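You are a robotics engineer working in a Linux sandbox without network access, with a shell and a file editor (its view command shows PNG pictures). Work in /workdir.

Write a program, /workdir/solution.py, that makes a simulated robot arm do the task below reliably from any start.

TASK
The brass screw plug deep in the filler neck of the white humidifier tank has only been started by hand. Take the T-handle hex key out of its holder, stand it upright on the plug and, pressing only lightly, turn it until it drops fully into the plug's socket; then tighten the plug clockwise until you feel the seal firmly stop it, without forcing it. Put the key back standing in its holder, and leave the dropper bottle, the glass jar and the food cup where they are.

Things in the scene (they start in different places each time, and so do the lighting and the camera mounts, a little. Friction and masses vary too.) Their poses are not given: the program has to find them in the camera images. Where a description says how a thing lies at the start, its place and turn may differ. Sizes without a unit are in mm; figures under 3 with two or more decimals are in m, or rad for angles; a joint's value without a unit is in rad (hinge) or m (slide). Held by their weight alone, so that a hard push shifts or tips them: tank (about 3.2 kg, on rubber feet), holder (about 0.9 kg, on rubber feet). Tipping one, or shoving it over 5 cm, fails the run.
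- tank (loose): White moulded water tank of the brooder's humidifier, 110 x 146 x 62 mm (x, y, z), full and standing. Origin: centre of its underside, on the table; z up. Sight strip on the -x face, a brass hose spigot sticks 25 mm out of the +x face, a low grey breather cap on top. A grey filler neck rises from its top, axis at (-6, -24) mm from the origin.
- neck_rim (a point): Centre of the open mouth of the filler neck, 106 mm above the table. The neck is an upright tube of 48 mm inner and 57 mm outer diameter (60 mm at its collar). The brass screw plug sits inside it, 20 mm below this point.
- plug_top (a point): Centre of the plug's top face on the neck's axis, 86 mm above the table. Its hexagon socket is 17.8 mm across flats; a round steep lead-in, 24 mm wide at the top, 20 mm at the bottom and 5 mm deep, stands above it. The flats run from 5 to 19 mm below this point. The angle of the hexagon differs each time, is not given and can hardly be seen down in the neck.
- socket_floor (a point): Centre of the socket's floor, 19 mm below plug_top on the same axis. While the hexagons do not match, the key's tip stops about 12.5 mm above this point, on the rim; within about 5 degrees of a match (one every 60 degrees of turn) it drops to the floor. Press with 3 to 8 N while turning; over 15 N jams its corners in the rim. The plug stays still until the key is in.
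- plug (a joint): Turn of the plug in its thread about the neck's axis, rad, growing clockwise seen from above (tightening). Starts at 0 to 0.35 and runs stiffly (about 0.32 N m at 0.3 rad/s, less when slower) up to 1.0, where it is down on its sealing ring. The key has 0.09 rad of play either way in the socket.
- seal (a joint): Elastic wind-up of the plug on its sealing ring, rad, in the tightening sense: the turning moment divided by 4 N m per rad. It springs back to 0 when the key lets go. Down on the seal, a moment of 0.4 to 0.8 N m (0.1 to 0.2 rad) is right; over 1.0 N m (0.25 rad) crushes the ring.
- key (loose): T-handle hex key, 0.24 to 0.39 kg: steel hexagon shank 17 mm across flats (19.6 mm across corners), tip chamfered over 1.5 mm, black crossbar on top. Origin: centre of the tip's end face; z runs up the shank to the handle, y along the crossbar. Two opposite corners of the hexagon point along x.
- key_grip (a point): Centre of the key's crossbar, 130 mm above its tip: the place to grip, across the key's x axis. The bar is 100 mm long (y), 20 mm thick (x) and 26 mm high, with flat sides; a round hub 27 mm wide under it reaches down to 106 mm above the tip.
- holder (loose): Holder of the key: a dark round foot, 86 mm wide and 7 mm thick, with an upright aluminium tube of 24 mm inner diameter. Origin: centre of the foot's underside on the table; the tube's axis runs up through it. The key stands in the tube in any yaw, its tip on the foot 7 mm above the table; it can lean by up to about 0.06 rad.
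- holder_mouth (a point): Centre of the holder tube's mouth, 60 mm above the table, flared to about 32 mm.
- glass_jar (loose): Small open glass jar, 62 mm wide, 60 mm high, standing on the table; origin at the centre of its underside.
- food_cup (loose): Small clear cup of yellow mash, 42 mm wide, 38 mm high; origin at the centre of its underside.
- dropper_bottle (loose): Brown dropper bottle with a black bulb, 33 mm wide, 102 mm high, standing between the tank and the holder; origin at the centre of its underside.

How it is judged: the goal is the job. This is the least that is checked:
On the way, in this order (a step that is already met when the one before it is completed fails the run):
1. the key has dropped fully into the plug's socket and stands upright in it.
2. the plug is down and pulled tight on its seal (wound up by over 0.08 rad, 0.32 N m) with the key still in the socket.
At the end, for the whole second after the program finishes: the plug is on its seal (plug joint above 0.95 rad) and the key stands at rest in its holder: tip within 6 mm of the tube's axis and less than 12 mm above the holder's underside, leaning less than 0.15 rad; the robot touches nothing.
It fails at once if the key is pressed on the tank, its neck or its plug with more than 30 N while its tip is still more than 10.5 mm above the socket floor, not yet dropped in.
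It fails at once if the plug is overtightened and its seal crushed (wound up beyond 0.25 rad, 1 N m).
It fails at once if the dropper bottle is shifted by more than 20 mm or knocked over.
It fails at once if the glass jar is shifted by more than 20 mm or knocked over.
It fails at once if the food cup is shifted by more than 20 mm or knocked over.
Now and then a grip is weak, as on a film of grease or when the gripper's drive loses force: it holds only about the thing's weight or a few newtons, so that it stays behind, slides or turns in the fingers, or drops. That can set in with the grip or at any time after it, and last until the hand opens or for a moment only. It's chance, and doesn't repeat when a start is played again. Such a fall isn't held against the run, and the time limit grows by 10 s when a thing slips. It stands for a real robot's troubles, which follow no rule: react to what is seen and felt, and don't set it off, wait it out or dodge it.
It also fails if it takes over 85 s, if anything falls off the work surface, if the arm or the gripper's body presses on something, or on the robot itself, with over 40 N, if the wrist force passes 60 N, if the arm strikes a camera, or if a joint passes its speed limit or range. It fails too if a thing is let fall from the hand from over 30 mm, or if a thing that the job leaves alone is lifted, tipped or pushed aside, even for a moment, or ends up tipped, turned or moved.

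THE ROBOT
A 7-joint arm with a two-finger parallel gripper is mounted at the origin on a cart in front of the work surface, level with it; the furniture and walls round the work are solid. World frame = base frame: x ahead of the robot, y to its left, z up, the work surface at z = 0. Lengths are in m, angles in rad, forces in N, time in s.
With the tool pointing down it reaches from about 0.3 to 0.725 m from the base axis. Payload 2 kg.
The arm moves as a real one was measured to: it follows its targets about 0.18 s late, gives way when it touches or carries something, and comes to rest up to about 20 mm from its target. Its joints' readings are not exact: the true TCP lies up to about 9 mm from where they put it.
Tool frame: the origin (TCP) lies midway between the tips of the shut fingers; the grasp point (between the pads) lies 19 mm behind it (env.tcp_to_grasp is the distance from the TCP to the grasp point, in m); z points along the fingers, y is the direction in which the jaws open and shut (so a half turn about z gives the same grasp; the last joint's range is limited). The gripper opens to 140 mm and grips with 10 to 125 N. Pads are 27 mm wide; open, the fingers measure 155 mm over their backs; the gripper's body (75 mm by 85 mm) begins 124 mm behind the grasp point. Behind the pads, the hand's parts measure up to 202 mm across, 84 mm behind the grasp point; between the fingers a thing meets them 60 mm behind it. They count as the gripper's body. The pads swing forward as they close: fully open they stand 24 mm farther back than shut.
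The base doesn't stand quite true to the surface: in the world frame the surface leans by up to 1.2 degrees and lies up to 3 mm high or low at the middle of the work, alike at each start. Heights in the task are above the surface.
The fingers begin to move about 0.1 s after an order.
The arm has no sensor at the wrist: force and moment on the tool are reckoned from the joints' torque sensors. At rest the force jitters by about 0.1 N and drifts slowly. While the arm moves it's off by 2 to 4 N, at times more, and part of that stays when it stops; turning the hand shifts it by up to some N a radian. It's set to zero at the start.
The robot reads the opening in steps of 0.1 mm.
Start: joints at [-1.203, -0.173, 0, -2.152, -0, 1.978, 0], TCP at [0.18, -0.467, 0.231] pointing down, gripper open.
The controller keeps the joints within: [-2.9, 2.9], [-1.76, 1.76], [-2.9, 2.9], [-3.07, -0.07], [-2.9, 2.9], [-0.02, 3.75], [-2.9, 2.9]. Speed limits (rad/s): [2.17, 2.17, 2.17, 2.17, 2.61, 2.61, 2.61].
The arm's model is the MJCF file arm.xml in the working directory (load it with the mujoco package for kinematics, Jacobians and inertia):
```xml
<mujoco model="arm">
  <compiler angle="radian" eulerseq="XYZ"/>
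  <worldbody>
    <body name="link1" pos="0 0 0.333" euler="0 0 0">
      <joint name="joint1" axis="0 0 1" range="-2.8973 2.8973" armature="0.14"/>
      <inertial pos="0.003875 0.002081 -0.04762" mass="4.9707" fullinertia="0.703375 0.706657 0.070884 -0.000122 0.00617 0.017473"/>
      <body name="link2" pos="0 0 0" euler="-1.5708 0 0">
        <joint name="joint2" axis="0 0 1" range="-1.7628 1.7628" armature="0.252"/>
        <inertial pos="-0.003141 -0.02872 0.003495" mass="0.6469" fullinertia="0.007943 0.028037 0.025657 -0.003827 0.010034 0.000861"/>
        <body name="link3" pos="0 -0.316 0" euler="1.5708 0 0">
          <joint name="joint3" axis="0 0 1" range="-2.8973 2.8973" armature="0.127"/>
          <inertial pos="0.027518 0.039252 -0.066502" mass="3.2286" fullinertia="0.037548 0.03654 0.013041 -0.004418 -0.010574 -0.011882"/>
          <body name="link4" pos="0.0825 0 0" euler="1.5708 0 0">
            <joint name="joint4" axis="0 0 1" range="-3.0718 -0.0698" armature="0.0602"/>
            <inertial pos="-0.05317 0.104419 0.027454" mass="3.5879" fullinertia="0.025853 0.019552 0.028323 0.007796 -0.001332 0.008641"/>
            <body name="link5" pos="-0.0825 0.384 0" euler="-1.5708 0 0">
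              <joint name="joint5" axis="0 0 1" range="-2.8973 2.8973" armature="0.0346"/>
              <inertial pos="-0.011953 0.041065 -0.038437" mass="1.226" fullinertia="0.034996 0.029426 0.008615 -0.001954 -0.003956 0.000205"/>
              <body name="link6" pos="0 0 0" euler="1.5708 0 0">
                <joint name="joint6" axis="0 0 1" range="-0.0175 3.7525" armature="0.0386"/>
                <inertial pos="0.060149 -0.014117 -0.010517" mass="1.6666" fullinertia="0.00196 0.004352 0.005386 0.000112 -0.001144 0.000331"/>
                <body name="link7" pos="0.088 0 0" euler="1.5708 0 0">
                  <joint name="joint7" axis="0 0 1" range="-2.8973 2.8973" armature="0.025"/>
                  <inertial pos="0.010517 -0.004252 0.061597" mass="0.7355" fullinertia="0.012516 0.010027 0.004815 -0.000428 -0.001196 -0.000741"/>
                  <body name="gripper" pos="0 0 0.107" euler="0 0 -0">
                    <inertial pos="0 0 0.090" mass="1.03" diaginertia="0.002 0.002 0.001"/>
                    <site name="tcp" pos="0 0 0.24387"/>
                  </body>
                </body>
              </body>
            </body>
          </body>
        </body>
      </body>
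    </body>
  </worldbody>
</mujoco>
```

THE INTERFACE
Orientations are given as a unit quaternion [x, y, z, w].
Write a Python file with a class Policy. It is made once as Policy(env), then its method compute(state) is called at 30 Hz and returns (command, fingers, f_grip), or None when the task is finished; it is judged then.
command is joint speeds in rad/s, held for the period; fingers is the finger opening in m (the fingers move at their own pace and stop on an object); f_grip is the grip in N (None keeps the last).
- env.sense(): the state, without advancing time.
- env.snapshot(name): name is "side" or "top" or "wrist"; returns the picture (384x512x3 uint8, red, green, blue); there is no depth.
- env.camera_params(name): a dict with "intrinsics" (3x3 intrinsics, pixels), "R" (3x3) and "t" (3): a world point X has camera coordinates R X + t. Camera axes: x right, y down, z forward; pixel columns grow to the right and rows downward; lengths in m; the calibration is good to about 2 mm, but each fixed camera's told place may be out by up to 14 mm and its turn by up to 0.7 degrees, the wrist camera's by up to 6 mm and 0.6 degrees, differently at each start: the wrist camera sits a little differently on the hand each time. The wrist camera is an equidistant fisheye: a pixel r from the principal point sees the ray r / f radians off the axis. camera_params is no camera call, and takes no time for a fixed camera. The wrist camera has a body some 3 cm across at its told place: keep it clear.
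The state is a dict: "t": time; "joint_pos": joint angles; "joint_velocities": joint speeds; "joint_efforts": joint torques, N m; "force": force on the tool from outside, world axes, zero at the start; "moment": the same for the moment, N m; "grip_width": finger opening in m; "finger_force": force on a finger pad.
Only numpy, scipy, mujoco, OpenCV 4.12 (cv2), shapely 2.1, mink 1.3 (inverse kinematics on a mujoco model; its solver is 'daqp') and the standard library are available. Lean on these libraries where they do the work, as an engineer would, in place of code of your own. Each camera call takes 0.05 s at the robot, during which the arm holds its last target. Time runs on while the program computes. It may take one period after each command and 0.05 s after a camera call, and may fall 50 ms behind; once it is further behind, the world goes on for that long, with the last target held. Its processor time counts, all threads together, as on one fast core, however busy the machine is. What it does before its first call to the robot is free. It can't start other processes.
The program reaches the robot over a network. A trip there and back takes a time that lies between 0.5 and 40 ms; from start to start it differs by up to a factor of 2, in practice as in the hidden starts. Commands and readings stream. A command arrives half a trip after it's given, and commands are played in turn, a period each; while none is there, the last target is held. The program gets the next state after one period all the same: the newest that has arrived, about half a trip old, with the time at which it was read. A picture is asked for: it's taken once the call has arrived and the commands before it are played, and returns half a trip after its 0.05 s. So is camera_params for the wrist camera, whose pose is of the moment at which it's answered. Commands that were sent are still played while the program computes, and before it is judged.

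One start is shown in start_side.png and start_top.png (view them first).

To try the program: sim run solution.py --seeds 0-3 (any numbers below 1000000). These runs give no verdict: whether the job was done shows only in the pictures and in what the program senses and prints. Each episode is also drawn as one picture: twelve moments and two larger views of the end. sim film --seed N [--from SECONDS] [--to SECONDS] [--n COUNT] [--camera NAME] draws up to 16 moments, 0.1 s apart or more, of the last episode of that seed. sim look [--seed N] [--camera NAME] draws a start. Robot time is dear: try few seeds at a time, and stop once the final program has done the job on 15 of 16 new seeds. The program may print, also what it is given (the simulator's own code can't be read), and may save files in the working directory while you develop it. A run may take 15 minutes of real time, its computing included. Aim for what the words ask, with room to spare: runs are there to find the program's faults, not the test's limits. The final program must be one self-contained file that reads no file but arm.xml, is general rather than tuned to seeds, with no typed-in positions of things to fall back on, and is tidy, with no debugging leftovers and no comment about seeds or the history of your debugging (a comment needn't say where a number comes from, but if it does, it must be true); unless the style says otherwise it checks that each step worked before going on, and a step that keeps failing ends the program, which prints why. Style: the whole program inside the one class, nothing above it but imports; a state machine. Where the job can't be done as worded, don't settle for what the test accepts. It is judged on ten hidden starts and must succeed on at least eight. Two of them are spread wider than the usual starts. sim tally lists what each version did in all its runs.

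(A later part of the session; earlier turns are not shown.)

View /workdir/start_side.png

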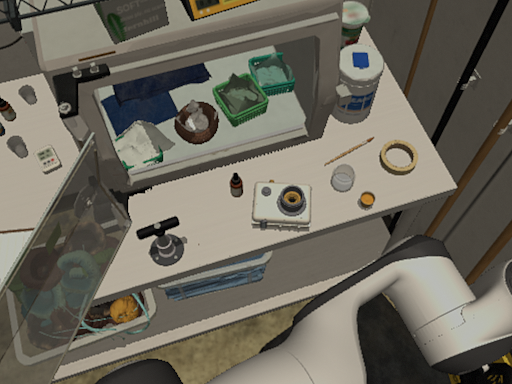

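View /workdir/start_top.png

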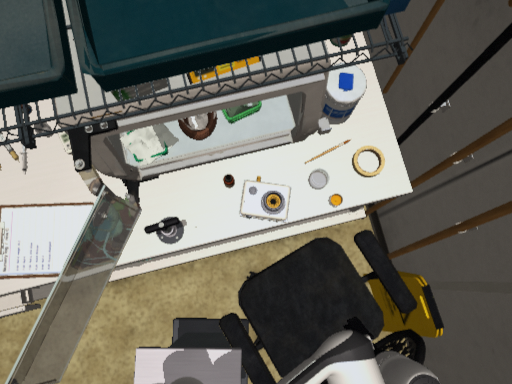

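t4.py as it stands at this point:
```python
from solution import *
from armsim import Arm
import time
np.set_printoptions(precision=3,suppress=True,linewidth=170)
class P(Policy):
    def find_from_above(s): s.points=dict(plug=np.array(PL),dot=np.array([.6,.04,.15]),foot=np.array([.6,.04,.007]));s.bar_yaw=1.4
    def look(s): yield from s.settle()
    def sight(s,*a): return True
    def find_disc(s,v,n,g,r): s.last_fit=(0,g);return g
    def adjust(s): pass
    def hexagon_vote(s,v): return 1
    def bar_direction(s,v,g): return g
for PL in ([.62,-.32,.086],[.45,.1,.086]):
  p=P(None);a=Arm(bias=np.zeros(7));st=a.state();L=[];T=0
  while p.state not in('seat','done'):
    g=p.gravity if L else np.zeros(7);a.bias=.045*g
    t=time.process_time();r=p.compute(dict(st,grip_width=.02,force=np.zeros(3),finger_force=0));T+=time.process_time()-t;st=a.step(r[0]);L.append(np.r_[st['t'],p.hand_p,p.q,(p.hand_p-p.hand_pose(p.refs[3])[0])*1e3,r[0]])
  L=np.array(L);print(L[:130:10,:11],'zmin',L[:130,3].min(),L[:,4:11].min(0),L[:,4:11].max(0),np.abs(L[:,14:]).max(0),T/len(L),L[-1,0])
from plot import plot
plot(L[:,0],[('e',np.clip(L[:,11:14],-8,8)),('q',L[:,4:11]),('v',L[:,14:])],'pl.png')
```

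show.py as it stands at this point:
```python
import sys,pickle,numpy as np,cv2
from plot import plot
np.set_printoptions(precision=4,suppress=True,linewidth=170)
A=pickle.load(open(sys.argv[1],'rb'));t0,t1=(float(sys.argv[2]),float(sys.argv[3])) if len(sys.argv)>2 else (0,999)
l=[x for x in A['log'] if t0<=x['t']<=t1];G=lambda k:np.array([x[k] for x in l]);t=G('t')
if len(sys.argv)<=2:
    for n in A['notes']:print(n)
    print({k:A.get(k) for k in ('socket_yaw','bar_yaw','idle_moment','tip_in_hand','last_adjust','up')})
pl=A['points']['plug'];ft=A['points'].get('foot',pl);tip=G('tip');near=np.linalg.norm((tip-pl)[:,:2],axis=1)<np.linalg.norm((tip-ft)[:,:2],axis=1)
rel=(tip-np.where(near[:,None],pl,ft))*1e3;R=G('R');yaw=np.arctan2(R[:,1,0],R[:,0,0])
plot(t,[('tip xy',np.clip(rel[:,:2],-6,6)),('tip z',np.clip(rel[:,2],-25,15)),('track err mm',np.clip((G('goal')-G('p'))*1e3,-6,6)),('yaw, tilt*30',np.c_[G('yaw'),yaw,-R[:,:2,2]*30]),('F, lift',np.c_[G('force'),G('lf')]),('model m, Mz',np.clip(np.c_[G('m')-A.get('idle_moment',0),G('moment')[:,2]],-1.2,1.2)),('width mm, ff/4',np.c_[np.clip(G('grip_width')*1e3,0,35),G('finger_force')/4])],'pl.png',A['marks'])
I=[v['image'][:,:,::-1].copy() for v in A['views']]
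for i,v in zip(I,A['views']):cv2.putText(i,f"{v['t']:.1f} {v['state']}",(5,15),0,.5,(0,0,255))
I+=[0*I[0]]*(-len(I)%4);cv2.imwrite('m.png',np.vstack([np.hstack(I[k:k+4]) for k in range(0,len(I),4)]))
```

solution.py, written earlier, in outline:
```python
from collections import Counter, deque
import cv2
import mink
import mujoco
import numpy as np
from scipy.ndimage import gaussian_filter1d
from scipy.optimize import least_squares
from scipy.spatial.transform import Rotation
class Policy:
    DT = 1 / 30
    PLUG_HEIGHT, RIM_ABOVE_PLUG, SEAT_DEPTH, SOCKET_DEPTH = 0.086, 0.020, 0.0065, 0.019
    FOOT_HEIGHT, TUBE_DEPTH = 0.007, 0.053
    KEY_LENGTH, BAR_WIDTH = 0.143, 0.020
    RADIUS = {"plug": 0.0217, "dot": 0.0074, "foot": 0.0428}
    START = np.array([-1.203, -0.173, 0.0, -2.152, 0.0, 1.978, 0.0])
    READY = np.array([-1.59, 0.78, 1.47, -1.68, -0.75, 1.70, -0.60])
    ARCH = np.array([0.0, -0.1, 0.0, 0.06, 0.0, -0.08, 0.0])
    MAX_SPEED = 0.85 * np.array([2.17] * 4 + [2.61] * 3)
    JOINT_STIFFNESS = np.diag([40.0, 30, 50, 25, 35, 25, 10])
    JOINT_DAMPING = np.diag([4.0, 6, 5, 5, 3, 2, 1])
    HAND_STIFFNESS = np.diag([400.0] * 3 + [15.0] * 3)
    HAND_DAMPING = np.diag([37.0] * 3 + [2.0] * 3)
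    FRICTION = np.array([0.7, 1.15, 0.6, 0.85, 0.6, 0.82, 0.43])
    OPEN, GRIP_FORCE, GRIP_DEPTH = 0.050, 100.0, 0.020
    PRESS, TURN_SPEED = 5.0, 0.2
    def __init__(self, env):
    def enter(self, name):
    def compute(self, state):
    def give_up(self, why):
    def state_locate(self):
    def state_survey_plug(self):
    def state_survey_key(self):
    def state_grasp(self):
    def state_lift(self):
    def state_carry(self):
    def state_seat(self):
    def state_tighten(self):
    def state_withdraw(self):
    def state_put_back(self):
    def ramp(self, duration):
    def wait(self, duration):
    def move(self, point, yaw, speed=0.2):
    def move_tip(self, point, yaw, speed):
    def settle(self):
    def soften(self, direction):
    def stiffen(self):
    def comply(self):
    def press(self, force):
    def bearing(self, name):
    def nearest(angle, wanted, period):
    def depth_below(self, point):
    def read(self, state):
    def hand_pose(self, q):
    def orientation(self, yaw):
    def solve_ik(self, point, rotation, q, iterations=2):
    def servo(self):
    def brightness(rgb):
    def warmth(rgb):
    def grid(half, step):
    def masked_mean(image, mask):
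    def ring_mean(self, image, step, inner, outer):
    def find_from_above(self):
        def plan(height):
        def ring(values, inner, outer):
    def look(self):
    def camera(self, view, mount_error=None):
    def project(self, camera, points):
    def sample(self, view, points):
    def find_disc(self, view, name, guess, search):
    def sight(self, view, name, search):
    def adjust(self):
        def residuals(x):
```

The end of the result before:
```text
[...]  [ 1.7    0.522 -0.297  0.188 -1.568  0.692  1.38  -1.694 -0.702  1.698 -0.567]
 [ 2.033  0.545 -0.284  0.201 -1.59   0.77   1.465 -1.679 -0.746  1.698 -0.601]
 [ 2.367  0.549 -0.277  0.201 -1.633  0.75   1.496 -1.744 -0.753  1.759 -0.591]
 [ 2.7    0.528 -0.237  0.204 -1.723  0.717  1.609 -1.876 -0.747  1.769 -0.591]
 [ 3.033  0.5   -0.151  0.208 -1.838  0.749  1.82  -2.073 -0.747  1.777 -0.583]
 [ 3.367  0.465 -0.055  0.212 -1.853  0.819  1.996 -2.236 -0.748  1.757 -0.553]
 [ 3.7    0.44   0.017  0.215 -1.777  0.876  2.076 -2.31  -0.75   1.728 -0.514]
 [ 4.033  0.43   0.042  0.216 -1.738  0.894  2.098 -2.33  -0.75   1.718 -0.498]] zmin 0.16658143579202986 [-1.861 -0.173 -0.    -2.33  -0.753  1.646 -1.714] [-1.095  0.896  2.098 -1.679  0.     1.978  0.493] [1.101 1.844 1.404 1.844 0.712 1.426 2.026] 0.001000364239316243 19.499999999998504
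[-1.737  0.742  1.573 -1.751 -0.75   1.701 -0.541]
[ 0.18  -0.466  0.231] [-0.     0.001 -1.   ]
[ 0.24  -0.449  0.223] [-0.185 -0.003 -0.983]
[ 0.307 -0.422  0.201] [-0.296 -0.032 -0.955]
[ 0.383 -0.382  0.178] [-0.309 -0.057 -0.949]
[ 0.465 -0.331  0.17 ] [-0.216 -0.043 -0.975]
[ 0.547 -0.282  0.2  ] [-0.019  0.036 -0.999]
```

```bash
cd /workdir; python - <<'E'
from solution import *
np.set_printoptions(precision=3,suppress=True,linewidth=170)
p=Policy(None)
Q=p.solve_ik(np.array([.53,-.29,.23]),p.orientation(.5),p.READY,30);print(Q)
def res(a):
    r=[]
    for u in np.linspace(0,1,11):
        P,R=p.hand_pose(p.START+u*(Q-p.START)+4*u*(1-u)*a);r+=[(P[2]-.24)*10,*R[:2,2]]
    return np.r_[r,a*.5]
a=least_squares(res,np.zeros(7)).x.round(2);print(a)
for u in np.linspace(0,1,6):
    P,R=p.hand_pose(p.START+u*(Q-p.START)+4*u*(1-u)*a);print(P,R[:,2])
s=open('solution.py').read()
import re
s=re.sub(r"READY = np.array\(.*\)",f"READY = np.array({[round(float(x),3) for x in Q]})",s)
s=re.sub(r"ARCH = np.array\(.*\)",f"ARCH = np.array({[float(x)+0.0 for x in a]})",s)
open('solution.py','w').write(s)
E
python t4.py | grep zmin
```

```text
[-1.696  0.744  1.567 -1.725 -0.75   1.687 -0.523]
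[-0.   -0.04  0.2   0.2   0.15  0.04  0.  ]
[ 0.18  -0.466  0.231] [-0.     0.001 -1.   ]
[ 0.354 -0.437  0.246] [-0.029 -0.053 -0.998]
[ 0.476 -0.362  0.242] [-0.013 -0.033 -0.999]
[ 0.536 -0.297  0.243] [ 0.006  0.01  -1.   ]
[ 0.549 -0.272  0.243] [ 0.011  0.029 -1.   ]
[ 0.53 -0.29  0.23] [ 0.  0. -1.]
 [ 4.033  0.616 -0.323  0.205 -1.264  0.811  1.211 -1.338 -0.751  1.66   0.188]] zmin 0.20392490798525442 [-1.695 -0.173 -0.    -2.152 -0.751  1.559 -1.831] [-1.095  0.816  1.602 -1.217  0.     1.978  0.268] [0.995 1.001 1.621 0.891 0.859 0.566 1.937] 0.0009631736998223797 18.766666666665838
 [ 4.033  0.43   0.041  0.216 -1.739  0.896  2.098 -2.33  -0.75   1.717 -0.499]] zmin 0.21588683782919482 [-1.883 -0.173 -0.    -2.331 -0.751  1.646 -1.714] [-1.095  0.896  2.099 -1.683  0.     1.978  0.493] [1.277 1.033 1.622 1.178 0.86  1.133 2.029] 0.0009417541760683753 19.499999999998504
```

```bash
cd /workdir; python mkdev.py && sim run dev.py --seeds 3; python show.py $(ls -t d/r*.pkl | head -1)
```

View /workdir/pl.png

View /workdir/m.png

```text
seed 3: ran (36.01 s, 0.48 s of it while the program computed)
  peaks (forces smoothed over 0.04 s; joint_speed as a share of its limit): {'wrist_N': 5.6, 'joint_speed': 0.79}
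  printed:
    Stopped in state 'tighten': no seal
    /workdir/d/r209011_2123.pkl [(0, 'locate'), (4.4, 'survey_plug'), (8.8, 'survey_key'), (14.7, 'grasp'), (17.2, 'lift'), (18.9, 'carry'), (22.1, 'seat'), (26.7, 'tighten'), (34.7, 'done')]
    {'plug': array([ 0.6019, -0.2165,  0.085 ]), 'dot': array([0.55  , 0.0006, 0.1506]), 'foot': array([ 0.5502, -0.0021,  0.005 ])} [ 0.001   0.0011 -0.0002  0.0047 -0.0016 -0.0003]
seed 3 drawn, picture: /workdir/pics/film_5_3.png
1 run
(4.4, ('plug', array([ 0.6035, -0.2183,  0.086 ]), np.float64(0.021610528751905642), np.float64(0.9574468085106383)), array([ 0.604 , -0.2179,  0.0845]))
(5.8, ('plug', array([ 0.6012, -0.217 ,  0.086 ]), np.float64(0.021548075745903), np.float64(1.0)), array([ 0.6016, -0.217 ,  0.0836]))
('hex', np.float32(0.69), np.float32(0.061))
(7.3, ('plug', array([ 0.6022, -0.217 ,  0.084 ]), np.float64(0.021708807236382778), np.float64(0.9782608695652174)), array([ 0.6021, -0.2171,  0.0841]))
('hex', np.float32(0.68), np.float32(0.079))
(8.8, ('plug', array([ 0.6019, -0.2163,  0.084 ]), np.float64(0.021720496806612696), np.float64(0.9782608695652174)), array([ 0.6019, -0.2163,  0.0843]))
('hex', np.float32(0.68), np.float32(0.059))
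(12.3, ('dot', array([0.5498, 0.0011, 0.15  ]), np.float64(0.007441598606432295), np.float64(1.0)), array([0.5494, 0.001 , 0.1515]))
(12.3, ('foot', array([ 0.5496, -0.0024,  0.0083]), np.float64(0.042506027808585194), np.float64(0.6944444444444444)), array([ 0.55  , -0.0023,  0.0054]))
(14.7, ('dot', array([0.5494, 0.0001, 0.1514]), np.float64(0.007410498633139782), np.float64(1.0)), array([ 0.5494, -0.    ,  0.1518]))
(14.7, ('foot', array([ 0.5501, -0.0024,  0.0055]), np.float64(0.042775321346038696), np.float64(0.9166666666666666)), array([ 0.5501, -0.0023,  0.0053]))
{'socket_yaw': 0.06656864782174428, 'bar_yaw': np.float64(1.2566370614359172), 'idle_moment': np.float64(0.4295386399224252), 'tip_in_hand': array([-0.0005,  0.    ,  0.1236]), 'last_adjust': array([ 0.3187,  0.3697, -0.0506,  0.9412, -0.3162, -0.0668,  0.0593, -0.1954, -0.0953,  0.3482, -0.0255, -0.465 ,  0.3773,  0.3442, -0.3556,  0.2421, -0.8181, -0.2934,
       -0.59  , -0.4297,  0.2936, -0.2349, -0.0228,  0.1405, -0.1132,  0.6974,  0.3835,  0.0799,  0.2174,  0.1078]), 'up': array([0., 0., 1.])}
```

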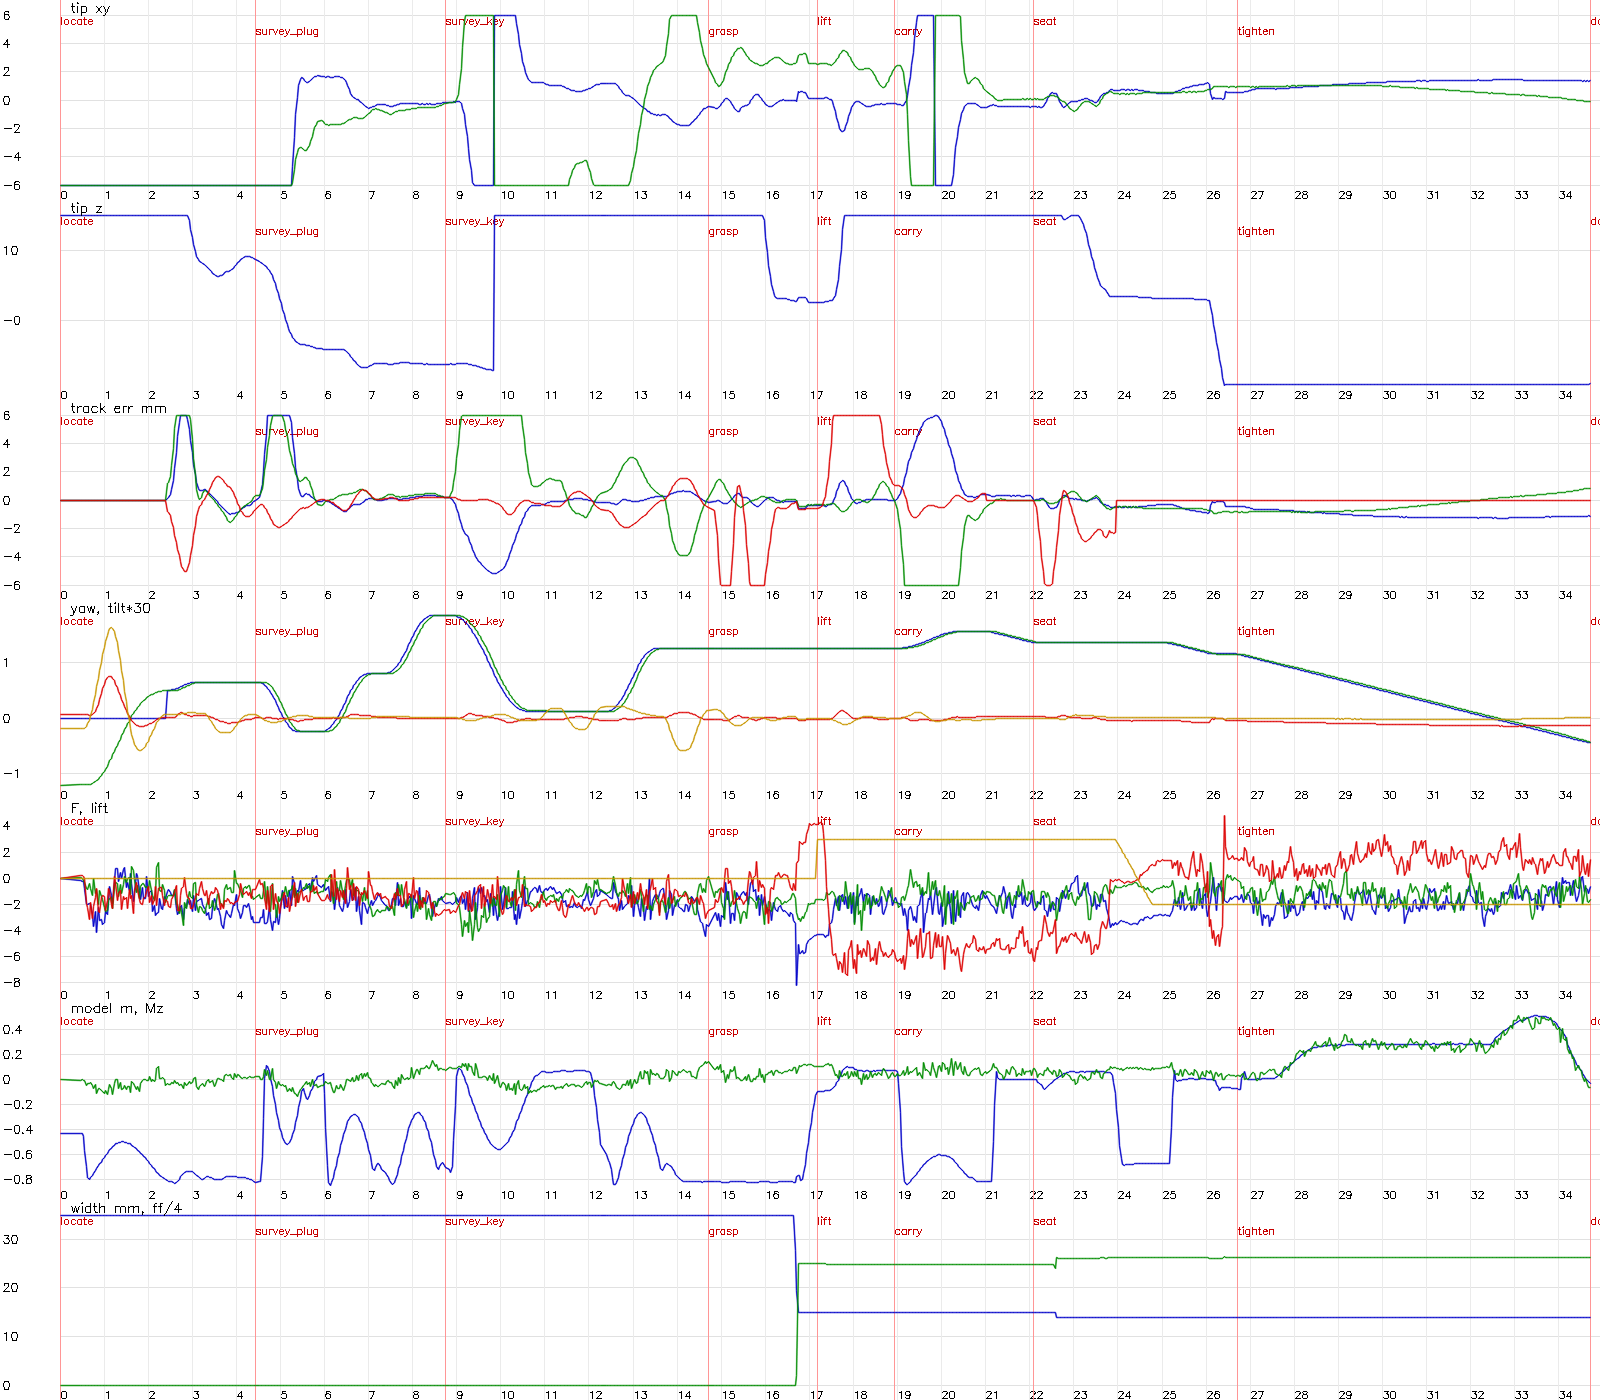

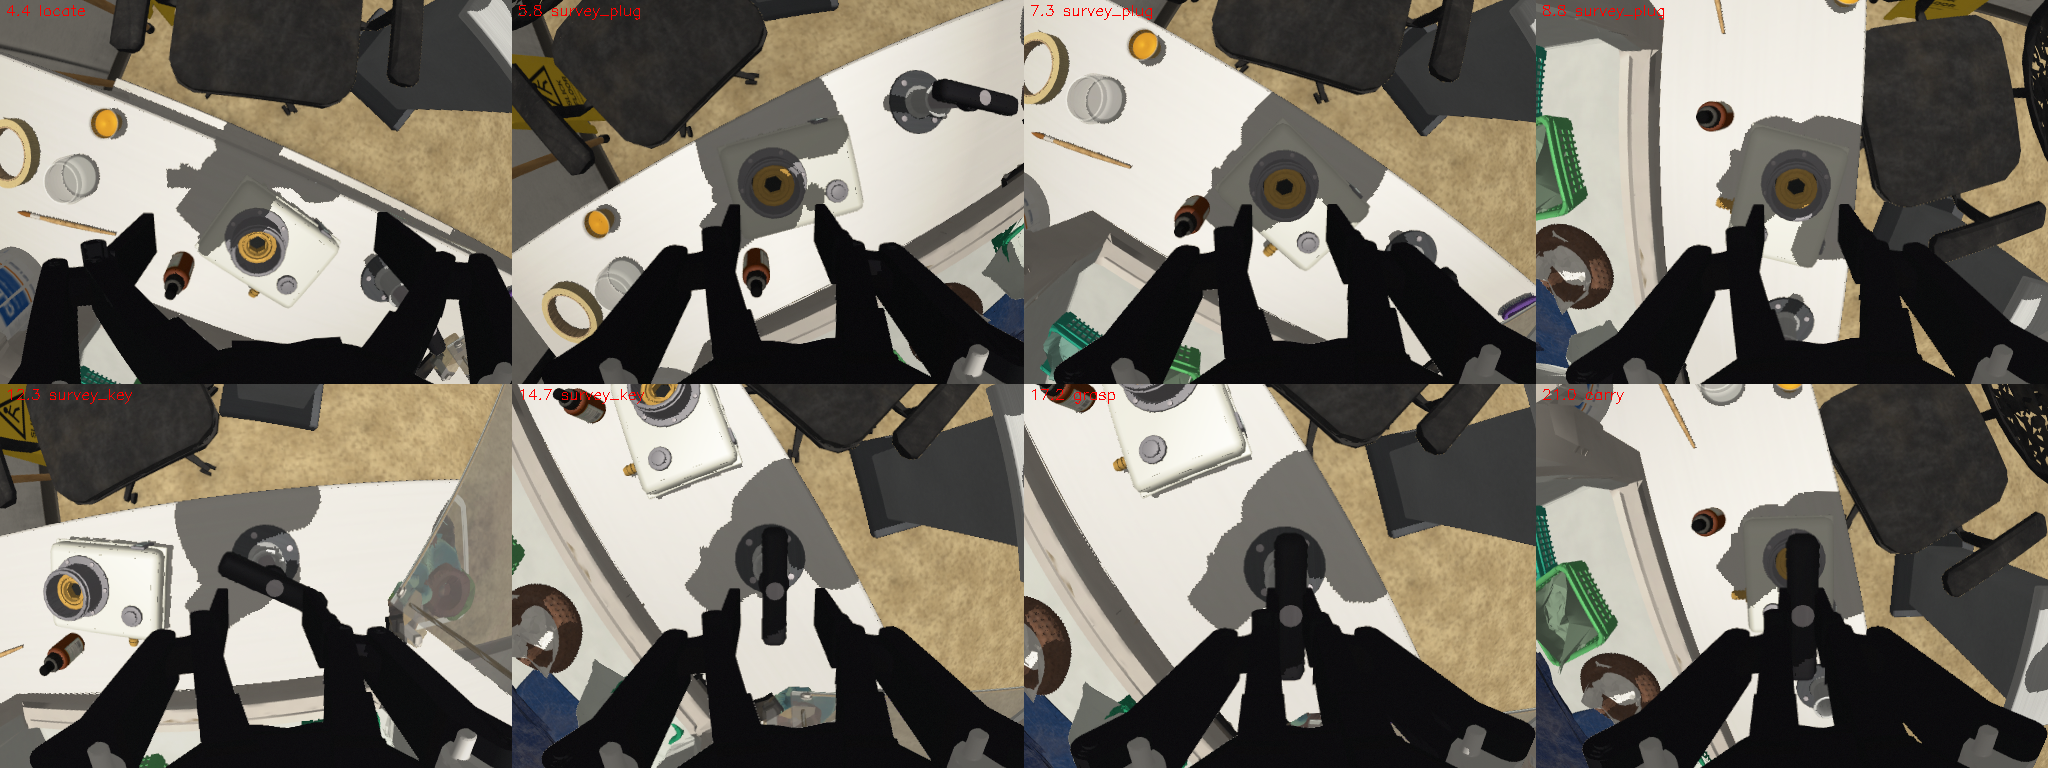

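```bash
cd /workdir; sim film --seed 3 --from 22 --to 36 --n 16 --camera wrist; sim film --seed 3 --from 22 --to 36 --n 8 --camera side; python - <<'E'
import pickle,numpy as np
np.set_printoptions(precision=4,suppress=True,linewidth=170)
A=pickle.load(open('/workdir/d/r209011_2123.pkl','rb'))
for x in A['log']:
  if 22.3<x['t']<22.8 or (x['t']>32 and int(x['t']*30)%6==0): print(round(x['t'],2),x['grip_width'],round(x['finger_force'],1),x['p'],x['force'],x['moment'],round(x['m'],2))
E
```

```text
picture: /workdir/pics/part_0_3.png
picture: /workdir/pics/part_1_3.png
22.31 0.015028999999999999 99.1 [ 0.6017 -0.216   0.2436] [-1.2912 -1.0018 -3.4299] [-0.2329 -0.0121  0.0288] 0.36
22.34 0.015028999999999999 99.1 [ 0.6018 -0.2159  0.2427] [-2.359  -1.026  -2.8517] [-0.22    0.0399  0.0738] 0.35
22.38 0.015028999999999999 99.1 [ 0.602  -0.2158  0.2415] [-2.5193 -1.4847 -3.5053] [-0.255   0.0649  0.0686] 0.37
22.41 0.015028999999999999 99.1 [ 0.6022 -0.2158  0.2399] [-2.9645 -1.0672 -4.0536] [-0.2484  0.0863  0.093 ] 0.38
22.44 0.015028999999999999 99.1 [ 0.6024 -0.2157  0.2381] [-2.0044 -1.4838 -4.473 ] [-0.2861  0.0243  0.0603] 0.39
22.48 0.015028999999999999 99.1 [ 0.6025 -0.2157  0.2361] [-2.517  -2.3314 -4.1183] [-0.3123  0.0449  0.0616] 0.4
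22.51 0.015028999999999999 99.1 [ 0.6025 -0.2157  0.2339] [-1.7972 -1.8828 -4.2033] [-0.2873 -0.0118  0.0406] 0.41
22.54 0.015028999999999999 99.1 [ 0.6025 -0.2157  0.2317] [-2.4263 -1.8604 -3.8922] [-0.274   0.0394  0.0723] 0.42
22.57 0.015028999999999999 96.1 [ 0.6025 -0.2158  0.2297] [-2.3764 -2.187  -3.1508] [-0.2685  0.0712  0.0588] 0.43
22.61 0.013899 104.8 [ 0.6025 -0.2158  0.228 ] [-1.5087 -3.2388 -5.786 ] [-0.3944 -0.0306  0.0201] 0.44
22.64 0.013899 104.4 [ 0.6022 -0.2159  0.2263] [-1.6325 -2.2355 -5.2586] [-0.3085  0.0177  0.0278] 0.45
22.68 0.013899 104.4 [ 0.602  -0.216   0.2249] [-2.564  -1.6509 -5.259 ] [-0.2815  0.0626  0.0779] 0.46
22.71 0.013899 104.4 [ 0.6019 -0.2161  0.2239] [-1.6641 -1.0701 -4.6754] [-0.2463  0.0181  0.0563] 0.46
22.74 0.013899 104.4 [ 0.6018 -0.2161  0.2232] [-0.9209 -1.5637 -4.5709] [-0.2583 -0.0195  0.014 ] 0.47
22.77 0.013899 104.4 [ 0.6017 -0.2162  0.223 ] [-1.0308 -1.2216 -4.8613] [-0.247  -0.0166  0.0198] 0.47
32.01 0.013899 105.2 [ 0.6033 -0.2159  0.1995] [-1.2997  0.3335  1.7152] [-0.4703  0.1014  0.3281] 0.71
32.21 0.013899 105.2 [ 0.6033 -0.216   0.1995] [-1.9657 -0.3553  1.156 ] [-0.5068  0.1728  0.3065] 0.71
32.41 0.013899 105.2 [ 0.6032 -0.2161  0.1995] [-2.331  -1.8269  1.8787] [-0.6253  0.1635  0.2327] 0.71
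32.61 0.013899 105.2 [ 0.6033 -0.2161  0.1995] [-2.1514 -2.5233  1.4021] [-0.6917  0.1834  0.2796] 0.77
32.81 0.013899 105.2 [ 0.6033 -0.2162  0.1995] [-1.0891 -1.9771  2.5618] [-0.6877  0.0545  0.3667] 0.83
33.01 0.013899 105.2 [ 0.6033 -0.2162  0.1995] [-1.612  -0.2919  2.764 ] [-0.5837  0.0769  0.4682] 0.87
33.21 0.013899 105.2 [ 0.6033 -0.2162  0.1995] [-1.2319 -0.9001  0.5996] [-0.6221  0.1347  0.4924] 0.9
33.41 0.013899 105.2 [ 0.6032 -0.2163  0.1995] [-1.645  -3.1538  1.5974] [-0.7712  0.128   0.3972] 0.93
33.61 0.013899 105.2 [ 0.6032 -0.2164  0.1996] [-1.7667 -0.7743  1.3462] [-0.6236  0.1558  0.5026] 0.93
33.81 0.013899 105.2 [ 0.6032 -0.2164  0.1996] [-0.6354 -0.8801  1.1939] [-0.6121  0.0824  0.4924] 0.91
34.01 0.013899 105.2 [ 0.6032 -0.2165  0.1996] [-2.2531 -0.2944  0.9705] [-0.5671  0.1969  0.4099] 0.84
34.21 0.013899 105.2 [ 0.6032 -0.2166  0.1996] [-0.3376 -1.0175  1.6689] [-0.5991  0.0611  0.2453] 0.7
34.41 0.013899 105.1 [ 0.6032 -0.2167  0.1996] [-1.7771 -0.6101  1.3107] [-0.5471  0.1496  0.0867] 0.55
34.61 0.013899 105.1 [ 0.6031 -0.2168  0.1996] [-0.7081 -0.5208  0.2882] [-0.5036  0.1239  0.0105] 0.44
```

View /workdir/pics/part_0_3.png

View /workdir/pics/film_5_3.png

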